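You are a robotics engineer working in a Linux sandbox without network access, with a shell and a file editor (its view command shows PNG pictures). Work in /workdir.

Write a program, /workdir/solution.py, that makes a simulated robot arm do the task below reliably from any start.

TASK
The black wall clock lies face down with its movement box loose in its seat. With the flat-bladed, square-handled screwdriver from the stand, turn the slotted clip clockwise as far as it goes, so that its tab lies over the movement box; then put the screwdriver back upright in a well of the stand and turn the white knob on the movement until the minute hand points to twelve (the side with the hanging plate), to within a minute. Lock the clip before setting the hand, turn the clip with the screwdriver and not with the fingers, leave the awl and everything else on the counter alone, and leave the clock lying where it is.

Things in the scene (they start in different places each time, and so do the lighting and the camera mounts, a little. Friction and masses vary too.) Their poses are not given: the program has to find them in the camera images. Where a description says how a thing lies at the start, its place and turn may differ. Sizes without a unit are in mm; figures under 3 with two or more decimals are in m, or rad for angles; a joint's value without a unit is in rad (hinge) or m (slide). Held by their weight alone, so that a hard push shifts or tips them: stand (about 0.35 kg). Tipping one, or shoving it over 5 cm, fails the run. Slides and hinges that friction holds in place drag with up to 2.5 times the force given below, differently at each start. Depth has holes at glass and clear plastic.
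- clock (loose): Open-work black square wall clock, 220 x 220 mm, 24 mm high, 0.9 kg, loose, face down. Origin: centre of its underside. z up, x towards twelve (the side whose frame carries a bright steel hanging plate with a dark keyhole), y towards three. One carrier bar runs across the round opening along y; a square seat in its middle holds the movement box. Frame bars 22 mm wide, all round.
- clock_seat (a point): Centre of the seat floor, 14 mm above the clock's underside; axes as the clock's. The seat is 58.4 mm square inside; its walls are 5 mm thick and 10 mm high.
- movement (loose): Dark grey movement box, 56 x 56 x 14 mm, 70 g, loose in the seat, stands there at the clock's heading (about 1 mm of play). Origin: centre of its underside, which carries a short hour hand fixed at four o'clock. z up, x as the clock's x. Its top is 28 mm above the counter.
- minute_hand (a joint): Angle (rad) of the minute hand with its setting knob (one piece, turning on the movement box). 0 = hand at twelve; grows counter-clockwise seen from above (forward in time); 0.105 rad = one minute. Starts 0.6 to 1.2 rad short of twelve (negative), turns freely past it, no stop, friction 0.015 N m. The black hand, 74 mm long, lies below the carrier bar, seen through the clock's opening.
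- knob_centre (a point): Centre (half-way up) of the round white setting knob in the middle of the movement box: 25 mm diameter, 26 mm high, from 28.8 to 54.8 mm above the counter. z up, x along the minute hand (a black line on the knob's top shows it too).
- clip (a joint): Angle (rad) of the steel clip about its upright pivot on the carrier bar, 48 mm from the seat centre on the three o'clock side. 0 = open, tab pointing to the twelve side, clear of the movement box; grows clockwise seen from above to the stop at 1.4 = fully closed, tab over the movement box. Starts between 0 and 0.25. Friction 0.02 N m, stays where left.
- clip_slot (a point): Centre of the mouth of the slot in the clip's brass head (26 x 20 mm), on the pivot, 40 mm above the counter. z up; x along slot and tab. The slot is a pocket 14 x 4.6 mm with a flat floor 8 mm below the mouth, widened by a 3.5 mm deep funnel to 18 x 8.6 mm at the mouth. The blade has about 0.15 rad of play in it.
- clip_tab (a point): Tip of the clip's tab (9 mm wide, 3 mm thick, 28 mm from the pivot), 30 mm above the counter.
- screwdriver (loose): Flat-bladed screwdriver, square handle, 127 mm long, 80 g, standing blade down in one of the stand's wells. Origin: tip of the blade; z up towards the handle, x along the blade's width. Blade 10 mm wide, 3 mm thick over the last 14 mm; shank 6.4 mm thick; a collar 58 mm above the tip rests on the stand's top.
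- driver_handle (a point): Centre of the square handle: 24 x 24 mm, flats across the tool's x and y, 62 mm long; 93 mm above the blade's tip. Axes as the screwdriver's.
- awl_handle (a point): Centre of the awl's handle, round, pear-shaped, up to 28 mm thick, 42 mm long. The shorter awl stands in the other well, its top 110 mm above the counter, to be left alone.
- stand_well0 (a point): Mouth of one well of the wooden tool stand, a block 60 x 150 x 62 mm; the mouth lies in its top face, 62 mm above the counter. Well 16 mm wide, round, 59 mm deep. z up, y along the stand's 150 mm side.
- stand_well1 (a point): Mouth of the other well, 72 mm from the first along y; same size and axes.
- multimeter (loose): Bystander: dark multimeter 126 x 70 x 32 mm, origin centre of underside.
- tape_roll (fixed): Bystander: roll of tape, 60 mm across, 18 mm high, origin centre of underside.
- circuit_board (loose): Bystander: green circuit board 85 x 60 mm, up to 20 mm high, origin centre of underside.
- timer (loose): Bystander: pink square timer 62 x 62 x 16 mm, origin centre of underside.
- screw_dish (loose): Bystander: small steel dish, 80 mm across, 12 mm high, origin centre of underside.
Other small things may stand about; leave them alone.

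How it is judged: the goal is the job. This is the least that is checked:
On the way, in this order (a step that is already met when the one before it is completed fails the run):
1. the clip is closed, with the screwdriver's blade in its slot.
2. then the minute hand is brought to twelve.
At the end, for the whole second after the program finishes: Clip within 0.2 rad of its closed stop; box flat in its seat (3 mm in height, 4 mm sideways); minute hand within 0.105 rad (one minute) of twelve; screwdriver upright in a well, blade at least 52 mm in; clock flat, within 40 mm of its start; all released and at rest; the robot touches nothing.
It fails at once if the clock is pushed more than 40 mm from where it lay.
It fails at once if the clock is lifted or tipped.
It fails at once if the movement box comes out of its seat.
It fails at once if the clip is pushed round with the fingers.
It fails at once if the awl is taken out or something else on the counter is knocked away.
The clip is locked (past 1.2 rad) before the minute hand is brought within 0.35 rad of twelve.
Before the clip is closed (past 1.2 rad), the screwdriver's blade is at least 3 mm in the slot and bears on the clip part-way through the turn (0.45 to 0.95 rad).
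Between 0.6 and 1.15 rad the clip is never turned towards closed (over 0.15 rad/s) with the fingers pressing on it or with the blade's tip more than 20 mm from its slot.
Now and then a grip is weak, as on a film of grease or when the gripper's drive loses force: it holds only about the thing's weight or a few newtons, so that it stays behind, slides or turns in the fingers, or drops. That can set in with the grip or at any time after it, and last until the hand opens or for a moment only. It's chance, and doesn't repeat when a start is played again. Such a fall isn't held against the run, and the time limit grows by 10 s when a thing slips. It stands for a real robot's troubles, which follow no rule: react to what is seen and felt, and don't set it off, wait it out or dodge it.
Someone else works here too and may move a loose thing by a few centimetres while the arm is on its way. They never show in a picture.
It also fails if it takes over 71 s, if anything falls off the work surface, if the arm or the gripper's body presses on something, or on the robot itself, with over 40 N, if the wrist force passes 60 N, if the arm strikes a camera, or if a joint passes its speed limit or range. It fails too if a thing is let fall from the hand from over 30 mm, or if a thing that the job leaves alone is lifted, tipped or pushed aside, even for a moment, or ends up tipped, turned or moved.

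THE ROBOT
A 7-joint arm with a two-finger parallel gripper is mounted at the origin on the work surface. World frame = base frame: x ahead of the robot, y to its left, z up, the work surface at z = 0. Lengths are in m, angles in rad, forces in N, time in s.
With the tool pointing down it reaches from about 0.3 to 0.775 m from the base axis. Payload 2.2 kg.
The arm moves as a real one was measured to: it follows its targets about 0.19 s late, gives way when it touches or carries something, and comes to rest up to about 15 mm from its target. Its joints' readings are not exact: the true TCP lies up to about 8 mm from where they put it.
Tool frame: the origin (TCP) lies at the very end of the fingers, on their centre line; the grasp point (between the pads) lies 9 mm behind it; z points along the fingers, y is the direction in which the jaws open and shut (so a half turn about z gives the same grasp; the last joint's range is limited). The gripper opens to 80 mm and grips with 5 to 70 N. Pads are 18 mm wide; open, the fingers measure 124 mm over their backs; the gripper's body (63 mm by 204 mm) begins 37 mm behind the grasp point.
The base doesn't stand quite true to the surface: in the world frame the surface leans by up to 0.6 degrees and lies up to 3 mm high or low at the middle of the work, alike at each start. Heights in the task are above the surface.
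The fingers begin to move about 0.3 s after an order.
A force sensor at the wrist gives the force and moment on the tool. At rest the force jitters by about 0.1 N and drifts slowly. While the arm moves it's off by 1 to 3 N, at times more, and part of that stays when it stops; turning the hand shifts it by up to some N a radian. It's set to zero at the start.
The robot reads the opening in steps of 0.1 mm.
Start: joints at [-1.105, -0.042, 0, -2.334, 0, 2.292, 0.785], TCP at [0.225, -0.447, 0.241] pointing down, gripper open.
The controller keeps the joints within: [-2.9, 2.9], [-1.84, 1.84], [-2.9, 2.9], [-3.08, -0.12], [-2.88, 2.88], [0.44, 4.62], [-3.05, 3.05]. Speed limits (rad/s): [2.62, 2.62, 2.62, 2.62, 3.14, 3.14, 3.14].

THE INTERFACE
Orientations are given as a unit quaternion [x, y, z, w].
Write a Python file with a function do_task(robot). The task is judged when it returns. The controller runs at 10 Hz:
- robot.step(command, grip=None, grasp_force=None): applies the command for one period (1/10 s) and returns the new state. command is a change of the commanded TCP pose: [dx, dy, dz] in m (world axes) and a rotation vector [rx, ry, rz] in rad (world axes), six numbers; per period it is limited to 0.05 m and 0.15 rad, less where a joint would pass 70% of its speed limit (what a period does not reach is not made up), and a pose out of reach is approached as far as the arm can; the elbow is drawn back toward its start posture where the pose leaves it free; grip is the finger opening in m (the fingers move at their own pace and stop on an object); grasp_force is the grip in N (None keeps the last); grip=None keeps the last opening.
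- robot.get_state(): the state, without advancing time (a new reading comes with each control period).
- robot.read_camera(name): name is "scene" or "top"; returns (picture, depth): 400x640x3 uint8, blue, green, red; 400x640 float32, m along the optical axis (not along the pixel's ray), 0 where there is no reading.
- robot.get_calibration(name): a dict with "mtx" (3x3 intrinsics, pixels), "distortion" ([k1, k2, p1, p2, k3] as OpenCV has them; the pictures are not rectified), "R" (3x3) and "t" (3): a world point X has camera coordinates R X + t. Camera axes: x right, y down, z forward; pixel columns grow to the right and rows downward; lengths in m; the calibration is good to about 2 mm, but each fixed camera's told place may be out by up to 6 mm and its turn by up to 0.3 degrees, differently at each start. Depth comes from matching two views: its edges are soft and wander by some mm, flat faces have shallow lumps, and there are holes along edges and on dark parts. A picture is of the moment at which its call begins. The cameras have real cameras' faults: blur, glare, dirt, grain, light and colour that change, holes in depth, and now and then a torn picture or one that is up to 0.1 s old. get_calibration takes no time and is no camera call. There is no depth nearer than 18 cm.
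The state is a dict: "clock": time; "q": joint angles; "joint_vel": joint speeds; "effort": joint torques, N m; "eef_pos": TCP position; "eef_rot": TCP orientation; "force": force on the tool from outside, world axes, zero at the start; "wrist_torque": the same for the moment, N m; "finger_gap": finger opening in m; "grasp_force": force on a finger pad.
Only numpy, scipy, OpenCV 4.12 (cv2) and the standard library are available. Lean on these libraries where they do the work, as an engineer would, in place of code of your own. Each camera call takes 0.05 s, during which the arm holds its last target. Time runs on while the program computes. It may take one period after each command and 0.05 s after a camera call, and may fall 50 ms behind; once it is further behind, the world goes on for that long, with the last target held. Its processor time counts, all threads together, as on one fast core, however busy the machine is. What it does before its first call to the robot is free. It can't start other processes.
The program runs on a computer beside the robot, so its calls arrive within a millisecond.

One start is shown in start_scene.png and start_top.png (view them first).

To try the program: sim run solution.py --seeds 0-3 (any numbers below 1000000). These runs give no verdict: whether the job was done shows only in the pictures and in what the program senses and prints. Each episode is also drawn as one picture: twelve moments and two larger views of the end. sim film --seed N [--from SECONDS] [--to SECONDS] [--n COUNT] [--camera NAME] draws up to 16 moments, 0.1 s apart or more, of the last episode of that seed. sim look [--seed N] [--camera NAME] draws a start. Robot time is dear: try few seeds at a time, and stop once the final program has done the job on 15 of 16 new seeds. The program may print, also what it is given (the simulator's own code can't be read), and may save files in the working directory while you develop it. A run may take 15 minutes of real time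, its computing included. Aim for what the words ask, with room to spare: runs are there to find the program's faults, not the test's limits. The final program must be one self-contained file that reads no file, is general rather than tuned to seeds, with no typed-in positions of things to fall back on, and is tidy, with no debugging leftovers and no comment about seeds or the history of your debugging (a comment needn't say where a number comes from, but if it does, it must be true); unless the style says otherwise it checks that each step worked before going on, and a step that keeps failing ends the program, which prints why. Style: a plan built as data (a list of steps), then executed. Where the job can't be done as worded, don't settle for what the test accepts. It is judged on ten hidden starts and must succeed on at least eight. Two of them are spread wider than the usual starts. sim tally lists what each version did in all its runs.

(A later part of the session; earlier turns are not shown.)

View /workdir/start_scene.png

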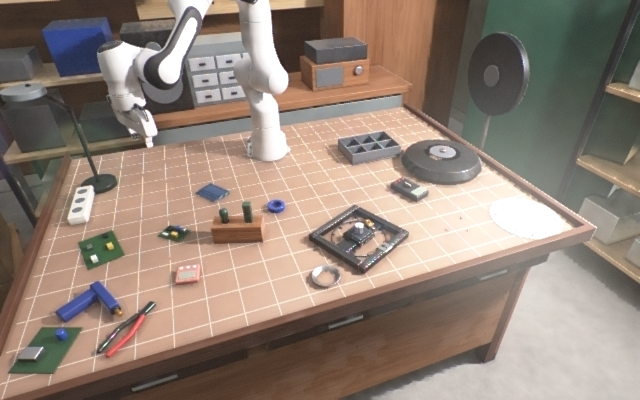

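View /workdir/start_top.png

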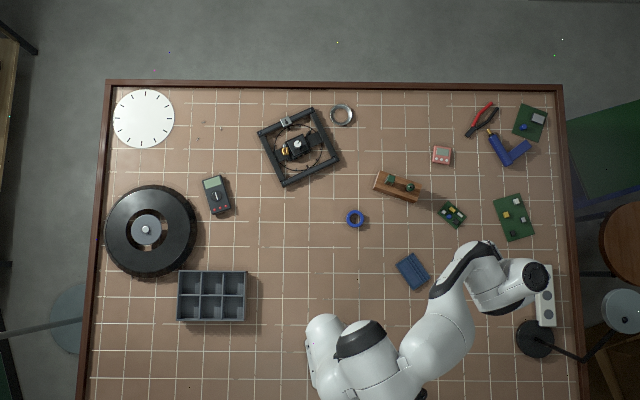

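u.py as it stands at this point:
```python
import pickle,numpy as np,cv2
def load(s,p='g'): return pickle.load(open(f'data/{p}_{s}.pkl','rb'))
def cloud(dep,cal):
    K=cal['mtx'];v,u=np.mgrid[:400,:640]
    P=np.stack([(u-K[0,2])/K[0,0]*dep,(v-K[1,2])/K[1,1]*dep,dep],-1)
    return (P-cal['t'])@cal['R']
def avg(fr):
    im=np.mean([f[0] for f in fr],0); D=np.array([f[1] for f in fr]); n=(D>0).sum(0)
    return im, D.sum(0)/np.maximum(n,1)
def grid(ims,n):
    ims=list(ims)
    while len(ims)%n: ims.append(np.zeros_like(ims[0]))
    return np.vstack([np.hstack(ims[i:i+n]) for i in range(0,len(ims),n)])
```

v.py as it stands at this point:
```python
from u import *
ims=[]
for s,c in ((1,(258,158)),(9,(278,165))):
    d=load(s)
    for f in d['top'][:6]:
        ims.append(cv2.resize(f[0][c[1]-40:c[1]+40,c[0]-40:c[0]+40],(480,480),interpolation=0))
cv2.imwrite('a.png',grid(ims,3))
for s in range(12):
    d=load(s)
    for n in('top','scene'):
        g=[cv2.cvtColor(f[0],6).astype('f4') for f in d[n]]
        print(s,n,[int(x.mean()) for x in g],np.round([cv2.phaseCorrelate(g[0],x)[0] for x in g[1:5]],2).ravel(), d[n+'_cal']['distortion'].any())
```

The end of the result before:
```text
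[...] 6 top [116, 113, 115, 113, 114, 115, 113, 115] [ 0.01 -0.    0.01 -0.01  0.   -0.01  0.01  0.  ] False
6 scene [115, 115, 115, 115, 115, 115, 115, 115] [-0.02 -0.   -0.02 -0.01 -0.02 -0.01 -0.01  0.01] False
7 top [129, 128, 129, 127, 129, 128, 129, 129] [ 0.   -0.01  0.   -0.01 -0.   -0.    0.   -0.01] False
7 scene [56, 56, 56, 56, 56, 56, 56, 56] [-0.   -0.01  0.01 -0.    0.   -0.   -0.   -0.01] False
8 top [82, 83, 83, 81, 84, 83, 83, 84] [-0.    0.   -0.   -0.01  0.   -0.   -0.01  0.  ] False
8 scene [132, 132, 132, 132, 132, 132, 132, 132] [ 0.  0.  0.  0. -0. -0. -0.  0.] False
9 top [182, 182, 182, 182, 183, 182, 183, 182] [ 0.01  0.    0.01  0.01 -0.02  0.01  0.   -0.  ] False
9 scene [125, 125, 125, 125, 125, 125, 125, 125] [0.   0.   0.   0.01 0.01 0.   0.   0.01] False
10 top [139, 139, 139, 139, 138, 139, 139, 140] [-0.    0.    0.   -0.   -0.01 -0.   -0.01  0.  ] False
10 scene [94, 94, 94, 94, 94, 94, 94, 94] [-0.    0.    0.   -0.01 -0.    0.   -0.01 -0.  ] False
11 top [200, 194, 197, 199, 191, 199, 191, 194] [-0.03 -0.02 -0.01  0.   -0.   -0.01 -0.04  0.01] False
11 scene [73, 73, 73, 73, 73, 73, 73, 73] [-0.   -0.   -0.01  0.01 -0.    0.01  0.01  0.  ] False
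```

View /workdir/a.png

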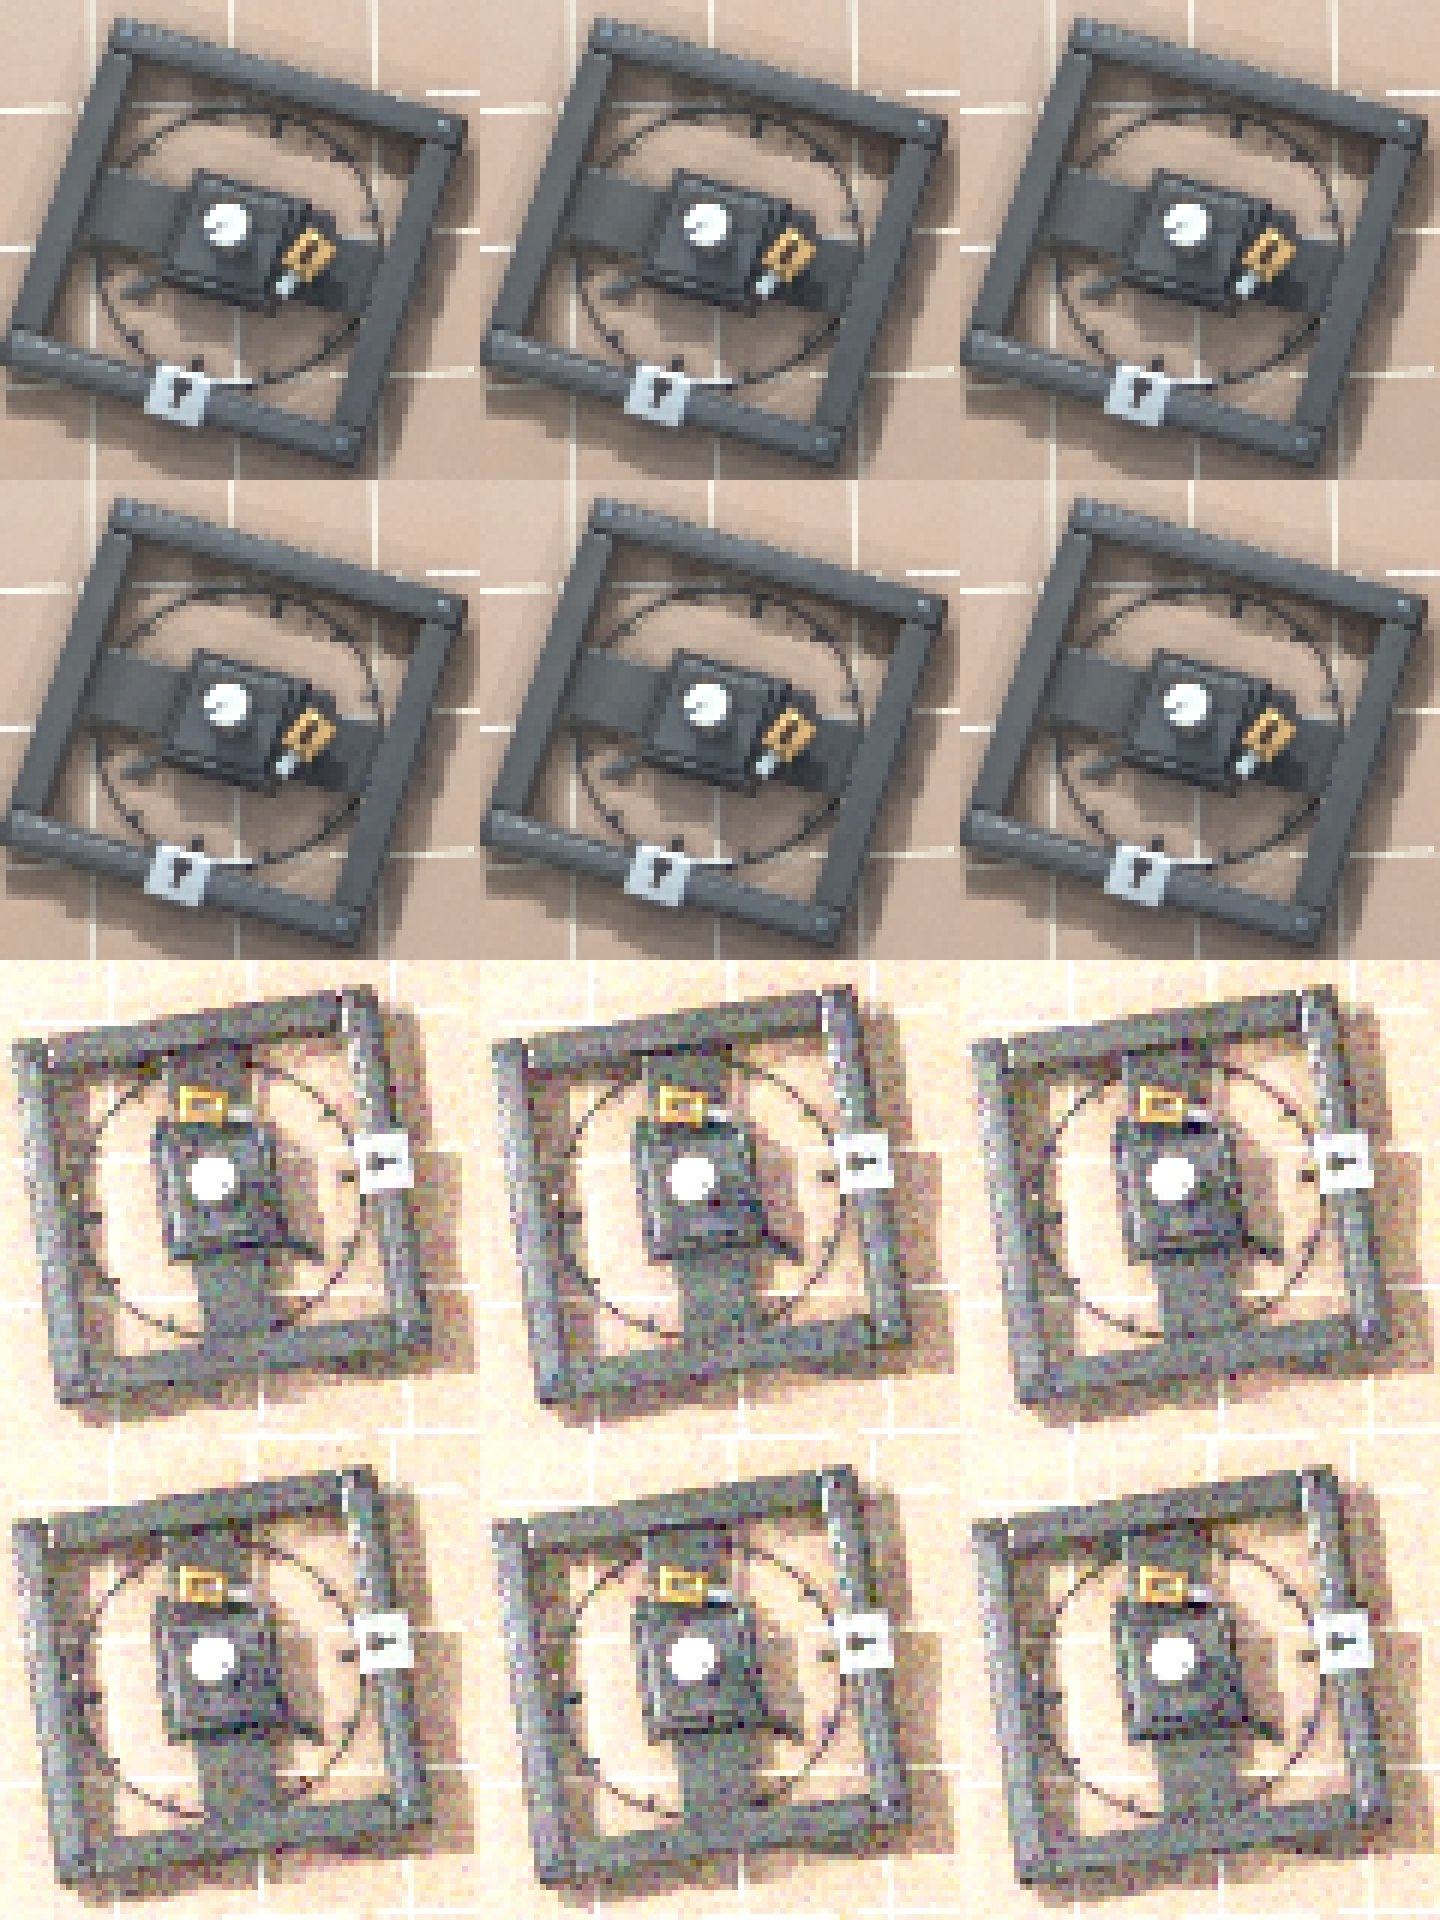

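```bash
cd /workdir; cat > p1.py <<'E'
"""Lock a wall clock's movement clip with a screwdriver, then set its minute hand to twelve."""
from dataclasses import dataclass

import cv2
import numpy as np
from scipy import ndimage
from scipy.spatial.transform import Rotation

cv2.setNumThreads(1)

MM = 1e-3
UP = np.array([0.0, 0.0, 1.0])


def rot_z(angle):
    c, s = np.cos(angle), np.sin(angle)
    return np.array([[c, -s, 0.0], [s, c, 0.0], [0.0, 0.0, 1.0]])


def wrap(angle, period=2 * np.pi):
    return (angle + period / 2) % period - period / 2


def place(pose, points):
    """World position of points given in the frame of a thing lying at pose = (x, y, heading)."""
    return np.asarray(points) @ rot_z(pose[2]).T + [pose[0], pose[1], 0.0]


# ---------------------------------------------------------------- pictures

class View:
    """The median of a few frames of one camera, with that camera's geometry."""

    def __init__(self, calibration, frames):
        self.K, self.R, self.t = (np.asarray(calibration[k], float) for k in ("mtx", "R", "t"))
        self.eye = -self.R.T @ self.t
        self.frames = frames

    def project(self, points):
        p = (np.asarray(points) @ self.R.T + self.t) @ self.K.T
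        return p[..., :2] / p[..., 2:]

    def window(self, points, margin):
        """Pixel box (left, top, right, bottom) around some world points."""
        uv = self.project(points).reshape(-1, 2)
        size = np.array(self.frames[0][1].shape[::-1])
        low = np.clip(np.floor(uv.min(0)) - margin, 0, size - 2)
        high = np.clip(np.ceil(uv.max(0)) + margin + 1, low + 2, size)
        return (*low.astype(int), *high.astype(int))

    def colour(self, box):
        """The picture within a box; the extreme frames of each pixel are left out."""
        stack = np.sort([f[0][box[1]:box[3], box[0]:box[2]] for f in self.frames], axis=0)
        return (stack[1:-1] if len(stack) > 2 else stack).mean(0, dtype=np.float32)

    def sample(self, points):
        """Colours seen at a 2-D array of world points."""
        box = self.window(points, 3)
        uv = (self.project(points) - box[:2]).astype(np.float32)
        return cv2.remap(self.colour(box), uv, None, cv2.INTER_LINEAR, borderMode=cv2.BORDER_REPLICATE)

    def cloud(self):
        """World points of all pixels that have a depth."""
        depths = np.array([f[1] for f in self.frames[-3:]])
        count = (depths > 0).sum(0)
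        v, u = np.nonzero(count)
        z = depths.sum(0)[v, u] / count[v, u]
        rays = np.stack([u * z, v * z, z], 1)
        return rays @ (np.linalg.inv(self.K).T @ self.R) + self.eye


# ---------------------------------------------------------------- finding things by their relief

CELL = 4 * MM
MAP_LOW, MAP_HIGH = np.array([0.1, -0.75]), np.array([0.92, 0.75])


def relief(view):
    """Heights above the counter on a grid over the arm's reach, and which cells were seen."""
    p = view.cloud()
    p = p[(p[:, 0] > MAP_LOW[0]) & (p[:, 0] < MAP_HIGH[0]) & (p[:, 1] > MAP_LOW[1]) & (p[:, 1] < MAP_HIGH[1])
          & (p[:, 2] > -0.04) & (p[:, 2] < 0.15)]
    some = p[::15]
    plane = np.array([0.0, 0.0, np.median(some[:, 2])])
    basis = np.c_[some[:, :2], np.ones(len(some))]
    for band in (15 * MM, 8 * MM, 6 * MM):
        flat = np.abs(basis @ plane - some[:, 2]) < band
        plane = np.linalg.lstsq(basis[flat], some[flat, 2], rcond=None)[0]
    height = p[:, 2] - p[:, :2] @ plane[:2] - plane[2]
    grid = np.full(np.ceil((MAP_HIGH - MAP_LOW) / CELL).astype(int) + 1, -1.0, np.float32)
    np.maximum.at(grid, tuple(np.rint((p[:, :2] - MAP_LOW) / CELL).astype(int).T), height.astype(np.float32))
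    grid = np.where(grid > -1, grid, cv2.dilate(grid, np.ones((3, 3), np.uint8)))
    seen = (grid > -1).astype(np.float32)
    return grid * seen, seen


def clock_relief(x, y):
    square = np.maximum(abs(x), abs(y))
    return np.select([np.hypot(x, y) < 12, square < 34, square < 88, square < 110, square < 124],
                     [50, 28, 3, 24, 0], np.nan)


def stand_relief(x, y):
    return np.select([np.hypot(x, abs(y) - 36) < 16, (abs(x) < 30) & (abs(y) < 75), (abs(x) < 50) & (abs(y) < 95)],
                     [np.nan, 62, 0], np.nan)


def match_relief(heights, seen, shape, headings, near=None):
    """Pose at which shape(x, y) -> height (all in mm) fits best, and the share of its relief left unexplained."""
    half = 44
    heights, seen = np.pad(heights / MM, half), np.pad(seen, half)
    corner = np.zeros(2, int)
    if near is not None:
        reach = round(0.08 / CELL)
        corner = np.maximum(np.rint((near[:2] - MAP_LOW) / CELL).astype(int) - reach, 0)
        part = tuple(slice(c, c + 2 * (reach + half) + 1) for c in corner)
        heights, seen = heights[part], seen[part]
    gx, gy = np.mgrid[-half:half + 1, -half:half + 1] * CELL / MM
    best = (np.inf, None)
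    for heading in headings:
        c, s = np.cos(heading), np.sin(heading)
        model = shape(c * gx + s * gy, c * gy - s * gx).astype(np.float32)
        mask, spread = np.isfinite(model).astype(np.float32), np.nanvar(model)
        model = np.nan_to_num(model)
        terms = ((heights ** 2, mask), (heights, -2 * model), (seen, model ** 2 - spread * mask))
        cost = 1 + sum(cv2.matchTemplate(a, b, cv2.TM_CCORR) for a, b in terms) / (spread * mask.sum())
        cell = np.unravel_index(cost.argmin(), cost.shape)
        if cost[cell] < best[0]:
            best = (float(cost[cell]), np.array([*(MAP_LOW + (corner + cell) * CELL), heading]))
    return best[1], best[0]


# ---------------------------------------------------------------- fitting solid models to a picture

def rectangle(x, y):
    return np.array([[x, y], [-x, y], [-x, -y], [x, -y]]) / 2


def circle(diameter, n=12):
    a = np.arange(n) * 2 * np.pi / n
    return 0.51 * diameter * np.c_[np.cos(a), np.sin(a)]


@dataclass
class Solid:
    """A convex body between two outlines; rings has the shape (2, corners, 3)."""
    name: str
    rings: np.ndarray

    def moved(self, rotation, shift):
        return Solid(self.name, self.rings @ rotation.T + shift)


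def prism(name, outline, z0, z1, at=(0, 0), top=None):
    """A solid from an outline at height z0 to the same (or another) outline at z1, all in mm."""
    rings = [np.c_[o + at, np.full(len(o), z)] for o, z in ((outline, z0), (outline if top is None else top, z1))]
    return Solid(name, np.array(rings) * MM)


def moved(solids, rotation, shift):
    return [s.moved(rotation, shift) for s in solids]


def laid(solids, pose):
    return moved(solids, rot_z(pose[2]), [pose[0], pose[1], 0.0])


class Painter:
    """Draws a model's faces that look at the camera, far ones first, into a window of the picture."""
    FINE = 4
    BLUR = 0.55

    def __init__(self, view, layers, margin=6):
        self.view = view
        self.box = view.window(self.corners(layers), margin)
        self.size = (self.box[2] - self.box[0], self.box[3] - self.box[1])
        self.faces, self.shades, first = [], {}, 0
        for layer in layers:
            found = []
            for solid in layer:
                distance = np.linalg.norm((solid.rings.mean((0, 1)) - view.eye)[:2])
                found += [(-distance, shade, first + corners) for shade, corners in self.front_faces(solid)]
                first += 2 * solid.rings.shape[1]
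            self.faces += [f[1:] for f in sorted(found, key=lambda f: f[0])]

    @staticmethod
    def corners(layers):
        return np.concatenate([s.rings.reshape(-1, 3) for layer in layers for s in layer])

    def front_faces(self, solid):
        low, high = solid.rings
        n = len(low)
        normals = np.cross(np.roll(low, -1, 0) - low, high - low)
        sides = np.flatnonzero((normals * (self.view.eye - low)).sum(1) > 0)
        faces = [(i * min(n, 6) // n, [i, (i + 1) % n, (i + 1) % n + n, i + n]) for i in sides]
        for side, corners in faces + [("top", range(n, 2 * n))]:
            yield self.shades.setdefault((solid.name, side), len(self.shades) + 1), np.array(corners)

    def labels(self, layers):
        uv = (self.view.project(self.corners(layers)) - self.box[:2] + 0.5) * self.FINE - 0.5
        uv = np.rint(uv * 16).astype(np.int32)
        canvas = np.zeros((self.size[1] * self.FINE, self.size[0] * self.FINE), np.uint8)
        for shade, corners in self.faces:
            cv2.fillConvexPoly(canvas, uv[corners], shade, shift=4)
        return canvas

    def coverage(self, layers):
        """Share of each pixel taken by the background (channel 0) and by each shade."""
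        w, h = self.size
        n = len(self.shades) + 1
        pixel = (np.arange(h * self.FINE) // self.FINE * w)[:, None] + np.arange(w * self.FINE) // self.FINE
        count = np.bincount((pixel * n + self.labels(layers)).ravel(), minlength=w * h * n)
        return cv2.GaussianBlur(count.reshape(h, w, n).astype(np.float32) / self.FINE ** 2, (3, 3), self.BLUR)

    def paint(self, layers, colours, background):
        table = np.zeros((256, 1, 4), np.uint8)
        table[1:len(colours) + 1, 0, :3] = np.clip(colours + 0.5, 0, 255)
        table[0, 0, 3] = 255
        fine = cv2.LUT(cv2.merge([self.labels(layers)] * 4), table)
        image = cv2.resize(fine, self.size, interpolation=cv2.INTER_AREA).astype(np.float32)
        image = cv2.GaussianBlur(image, (3, 3), self.BLUR)
        return image[..., :3] + image[..., 3:] / 255 * background


def spread_into(image, known):
    """A smooth copy of the known pixels of an image that reaches into the unknown ones."""
    data = np.dstack([image * known[..., None], known]).astype(np.float32)
    data = cv2.GaussianBlur(data, (0, 0), 1.0) + 1e-3 * cv2.blur(data, (21, 21))
    return data[..., :-1] / (data[..., -1:] + 1e-9)


@dataclass
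class Fit:
    values: np.ndarray
    error: float
    colours: dict


def fit_model(view, model, start, steps, slack=None, empty=None, rounds=6):
    """Adjust the values of model(values) -> layers of solids until its drawing matches the picture.

    Every face gets the colour that suits the picture best, so the light does not matter. The
    background comes from the view `empty` if there is one, else from the model's surroundings.
    steps: a change of each value that shifts the drawing by a fraction of a pixel.
    slack: how far each value is expected to lie from its start.
    """
    start, steps = np.array(start, float), np.array(steps, float)
    prior = (steps / (30 * steps if slack is None else np.array(slack))) ** 2
    values = start.copy()
    painter = Painter(view, model(values))
    image = view.colour(painter.box)
    behind = None if empty is None else empty.colour(painter.box) + 10
    for _ in range(rounds):
        cover = painter.coverage(model(values))
        clear = cover[..., 0] > 0.97
        if behind is None:
            background = spread_into(image, clear)
        else:
            gain = spread_into(np.dstack([image.mean(2) + 10, behind.mean(2)]), ndimage.binary_erosion(clear, border_value=1))
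            background = behind * (gain[..., :1] + 1e-3) / (gain[..., 1:] + 1e-3) - 10
        used = ndimage.binary_dilation(~clear)
        shares = cover[used][:, 1:]
        target = (image - cover[..., :1] * background)[used]
        colours = np.linalg.solve(shares.T @ shares + 0.02 * np.eye(shares.shape[1]),
                                  shares.T @ target + 0.02 * image[used].mean(0)).clip(0, 255)
        miss = target - shares @ colours
        size = (miss ** 2).mean(1)
        noise = max(2 * np.median(size), 25.0)
        weight = np.repeat(1 / (noise + size / 6), 3) / 6
        slopes = np.array([(painter.paint(model(values + d), colours, background)
                            - painter.paint(model(values - d), colours, background))[used].ravel() / 2
                           for d in np.diag(steps)])
        change = np.linalg.solve((slopes * weight) @ slopes.T + np.diag(prior),
                                 (slopes * weight) @ miss.ravel() - prior * (values - start) / steps)
        values += np.clip(1.3 * change, -4, 4) * steps
        if np.abs(change).max() < 0.06:
            break
    fit = Fit(values, float(np.sqrt(size.mean())), dict(zip(painter.shades, colours)))
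    fit.dbg = (image, painter.paint(model(values), colours, background), _)  #DBG
    return fit


# ---------------------------------------------------------------- the things

D = dict(bw=22., bh=24., cw=42., ch=14., px=99., pl=30., pw=30., hz=31.5, kz=54.8, ring=86., rz=4.)


def make_clock(D):
    a = np.linspace(0, 2 * np.pi, 25)[:-1]
    return [
        [prism("carrier", rectangle(D['cw'], 176), 8, D['ch'])],
        [prism(f"bar{i}", rectangle(D['bw'], 220), 0, D['bh'], (99, 0)).moved(rot_z(i * np.pi / 2), 0) for i in range(4)]
        + [prism("seat", rectangle(68.4, 68.4), 10, 24)],
        [prism("plate", rectangle(D['pl'], D['pw']), 24, 25.5, (D['px'], 0)), prism("box", rectangle(56, 56), 24, 28)],
        [prism("keyhole", rectangle(16, 7), 25.5, 25.6, (D['px'], 0))]]


CLOCK_BODY = make_clock(D)
KNOB = prism("knob", circle(25), 28.8, 54.8)
CLIP_PIVOT = np.array([0.0, 48.0, 0.0]) * MM
CLIP = [prism("tab", rectangle(15, 9), 28.5, 31.5, (20.5, 0)), prism("head", rectangle(26, 20), 29, 40)]
SLOT = prism("slot", rectangle(15, 6), 40, 40.1)


def clock_model(values):
    """values: x, y, heading, angle of the clip."""
    clip = moved(CLIP + [SLOT], rot_z(-values[3]), CLIP_PIVOT)
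    return [laid(layer, values) for layer in CLOCK_BODY + [clip + [KNOB]]]
E
cat > v.py <<'E'
from u import *
from p1 import *
import time
ims=[];res={}
for s in range(12):
    d=load(s)
    for n in('top','scene'):
        t=time.process_time()
        v=View(d[n+'_cal'],d[n][:5]); h,seen=relief(v); t1=time.process_time()
        c,e=match_relief(h,seen,clock_relief,np.radians(np.arange(0,90,6)))
        st,e2=match_relief(h,seen,stand_relief,np.radians(np.arange(-90,90,10)));t2=time.process_time()
        fs=[fit_model(v,clock_model,[*c[:2],c[2]+k*np.pi/2,.12],[MM,MM,.01,.06],rounds=12) for k in range(4)]
        f=min(fs,key=lambda f:f.error)
        print(s,n,c.round(3),round(e,2),st.round(3),round(e2,2),f.values.round(4),[round(f.error) for f in fs],f.dbg[2],np.round([t1-t,t2-t1,time.process_time()-t2],2))
        res[s,n]=(f.values,st)
        if s<6: ims+=[cv2.resize(x.clip(0,255).astype('u1'),(400,330),interpolation=2) for x in f.dbg[:2]]
cv2.imwrite('a.png',grid(ims,4)); pickle.dump(res,open('data/res.pkl','wb'))
E
OPENBLAS_NUM_THREADS=1 python3 v.py
```

View /workdir/a.png

```text
0 top [0.468 0.082 0.524] 0.48 [ 0.628 -0.258 -0.349] 0.46 [0.4669 0.081  3.6585 0.3468] [23, 20, 17, 20] 6 [0.04 0.15 0.42]
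0 scene [0.456 0.082 0.524] 0.7 [ 0.184 -0.702 -1.571] 0.64 [ 0.4501  0.0838  3.6614 -0.0527] [21, 21, 19, 21] 11 [0.03 0.15 0.4 ]
1 top [0.64  0.262 1.257] 0.6 [ 0.596 -0.154  0.   ] 0.4 [0.6403 0.2644 2.8102 0.3978] [23, 16, 22, 22] 7 [0.02 0.15 0.38]
1 scene [0.644 0.258 1.257] 0.78 [ 0.184 -0.702 -1.571] 0.63 [0.6497 0.2501 2.8038 0.0799] [15, 14, 15, 15] 11 [0.02 0.16 0.37]
2 top [0.632 0.094 1.047] 0.62 [ 0.592 -0.218 -0.175] 0.6 [0.6343 0.094  2.5773 0.3501] [18, 14, 17, 19] 6 [0.02 0.15 0.34]
2 scene [0.62  0.098 1.047] 0.67 [ 0.18  -0.698 -1.571] 0.6 [0.6269 0.0954 2.5823 0.4173] [20, 17, 20, 20] 11 [0.02 0.16 0.39]
3 top [0.488 0.202 0.419] 0.53 [ 0.56  -0.318  0.   ] 0.43 [0.4855 0.2004 5.1254 0.3357] [25, 23, 25, 19] 6 [0.01 0.15 0.32]
3 scene [0.492 0.202 0.419] 0.73 [ 0.192 -0.698 -1.571] 0.58 [0.4886 0.2041 5.139  0.2339] [28, 28, 28, 26] 11 [0.01 0.14 0.39]
4 top [0.684 0.142 0.105] 0.57 [ 0.54  -0.154  0.   ] 0.43 [0.68   0.1421 1.6482 0.3501] [20, 17, 20, 20] 11 [0.01 0.15 0.35]
4 scene [0.68  0.146 0.105] 0.73 [ 0.18  -0.702 -1.571] 0.56 [0.6781 0.1462 1.6659 0.3136] [16, 14, 16, 16] 4 [0.02 0.15 0.34]
5 top [0.544 0.262 0.942] 0.64 [ 0.624 -0.29  -0.349] 0.42 [0.5459 0.2637 5.6628 0.2859] [24, 24, 23, 20] 11 [0.02 0.14 0.49]
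5 scene [0.548 0.262 0.942] 0.61 [ 0.192 -0.702 -1.571] 0.63 [0.5432 0.262  5.6686 0.2744] [17, 17, 16, 16] 11 [0.01 0.14 0.35]
6 top [0.632 0.234 0.942] 0.56 [ 0.548 -0.354  0.175] 0.36 [0.6325 0.2338 4.1351 0.4706] [23, 23, 19, 22] 8 [0.02 0.14 0.43]
6 scene [0.632 0.238 0.942] 0.65 [ 0.184 -0.706 -1.571] 0.67 [0.6334 0.239  4.1194 0.2062] [30, 30, 27, 31] 5 [0.01 0.14 0.26]
7 top [0.544 0.118 0.628] 0.63 [ 0.54  -0.194  0.   ] 0.54 [ 0.5409  0.1177  3.8069 -0.0282] [24, 23, 20, 23] 11 [0.01 0.14 0.46]
7 scene [0.536 0.126 0.628] 0.7 [ 0.18  -0.698 -1.571] 0.61 [0.5363 0.1244 3.8031 0.3421] [13, 13, 11, 13] 4 [0.01 0.14 0.29]
8 top [0.6   0.106 0.942] 0.55 [ 0.516 -0.214 -0.175] 0.35 [0.5994 0.1039 0.925  0.2877] [13, 18, 18, 17] 7 [0.01 0.14 0.35]
8 scene [0.6   0.106 0.942] 0.65 [ 0.188 -0.702 -1.571] 0.58 [0.6103 0.1042 0.9206 0.4333] [25, 30, 29, 30] 11 [0.01 0.14 0.38]
9 top [0.632 0.194 0.105] 0.57 [ 0.472 -0.294 -0.349] 0.37 [0.6304 0.193  4.8392 0.3092] [29, 27, 28, 23] 9 [0.01 0.14 0.23]
9 scene [0.62  0.194 0.105] 0.64 [ 0.188 -0.694 -1.571] 0.58 [0.6199 0.1942 4.8434 0.2733] [26, 25, 26, 22] 8 [0.01 0.14 0.39]
10 top [0.66  0.106 1.152] 0.62 [ 0.456 -0.258 -0.175] 0.41 [0.658  0.1039 1.1804 0.289 ] [16, 23, 23, 22] 8 [0.02 0.14 0.31]
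10 scene [0.66  0.11  1.152] 0.71 [ 0.184 -0.698 -1.571] 0.62 [0.6619 0.108  1.1814 0.3662] [14, 20, 18, 19] 7 [0.01 0.14 0.29]
11 top [0.552 0.09  1.466] 0.6 [ 0.468 -0.322  0.   ] 0.38 [0.5496 0.0872 4.6734 0.1988] [22, 22, 20, 23] 11 [0.02 0.14 0.34]
11 scene [0.556 0.086 0.   ] 0.56 [ 0.188 -0.706 -1.571] 0.63 [0.5547 0.0827 4.6704 0.1599] [15, 15, 16, 12] 8 [0.01 0.15 0.37]
```

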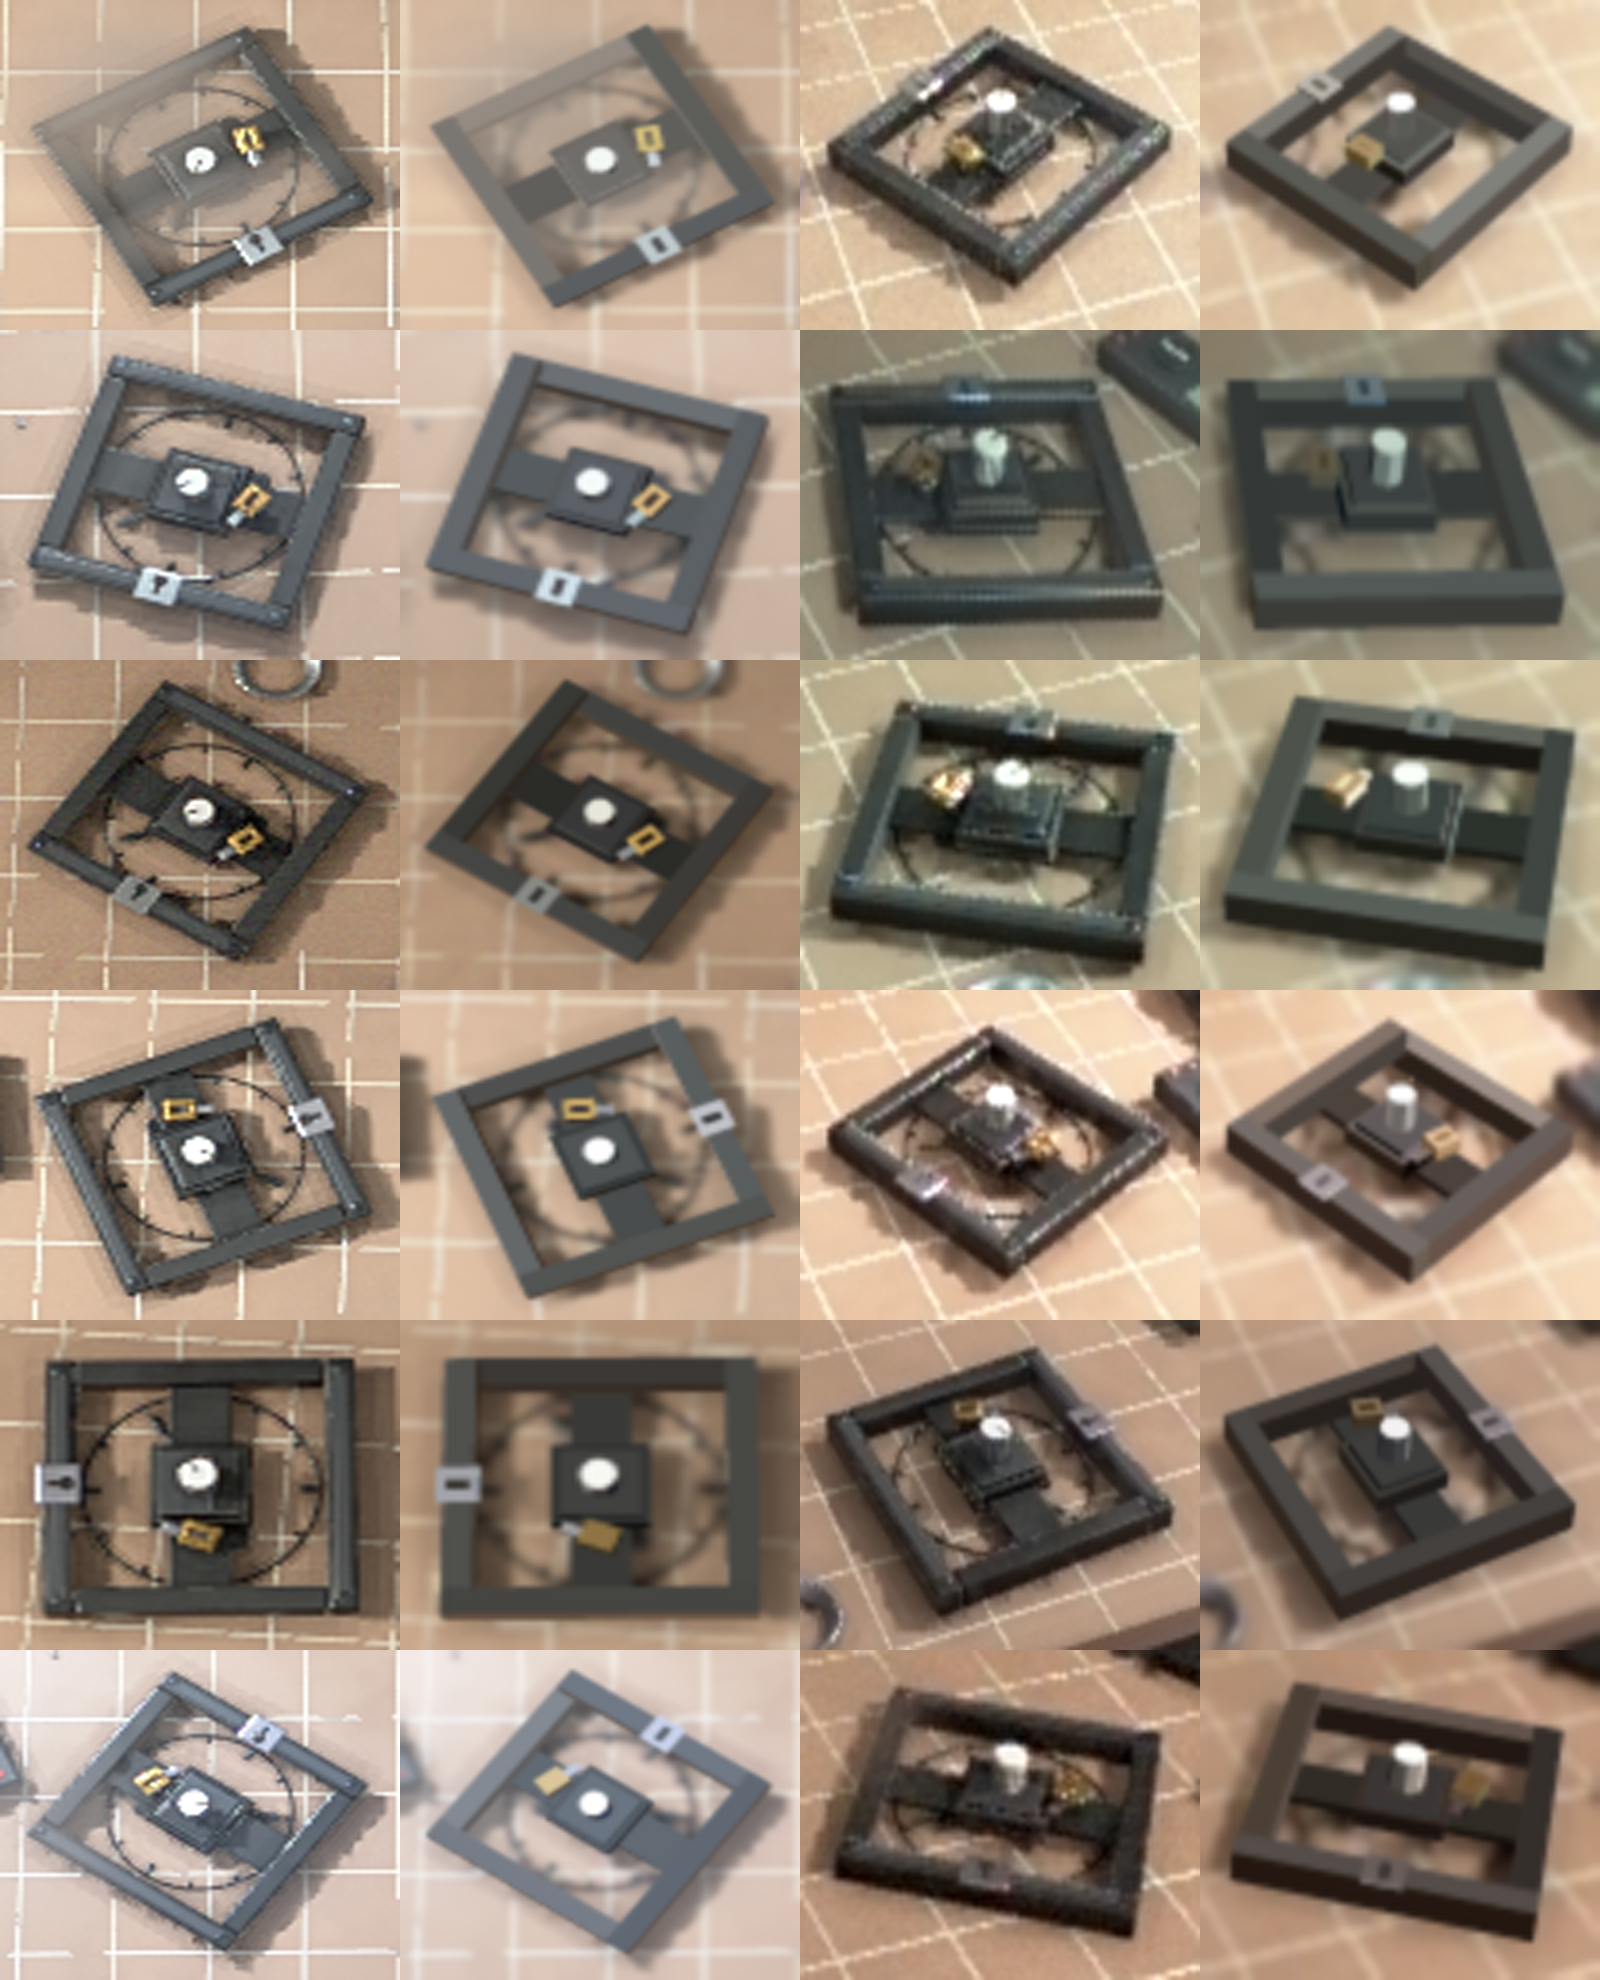

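```bash
cd /workdir; cat > v2.py <<'E'
from u import *
from p1 import *
res=pickle.load(open('data/res.pkl','rb'))
ims=[];acc={}
def rect(v,pose,z,r,c=(0,0),n=320):
    gy,gx=np.mgrid[r:-r:n*1j,-r:r:n*1j]
    P=place(pose,np.dstack([gx+c[0],gy+c[1],gx*0+z])*MM)
    box=v.window(P,3)
    return cv2.remap(v.colour(box),(v.project(P)-box[:2]).astype('f4'),None,cv2.INTER_CUBIC).clip(0,255)
for s in range(12):
    d=load(s); v=View(d['top_cal'],d['top']); p=res[s,'top'][0]
    im=rect(v,p,36,40,(0,48)).astype('u1'); cv2.drawMarker(im,(160,160),(0,0,255),0,12); cv2.line(im,(280,160),(320,160),(0,255,0)); ims.append(im)
    for z in(4,14,24): acc.setdefault(z,[]).append(rect(v,p,z,120,n=640))
cv2.imwrite('a.png',np.vstack([grid(ims,6),np.hstack([np.mean(a,0).astype('u1') for a in acc.values()])]))
E
python3 v2.py
```

View /workdir/a.png

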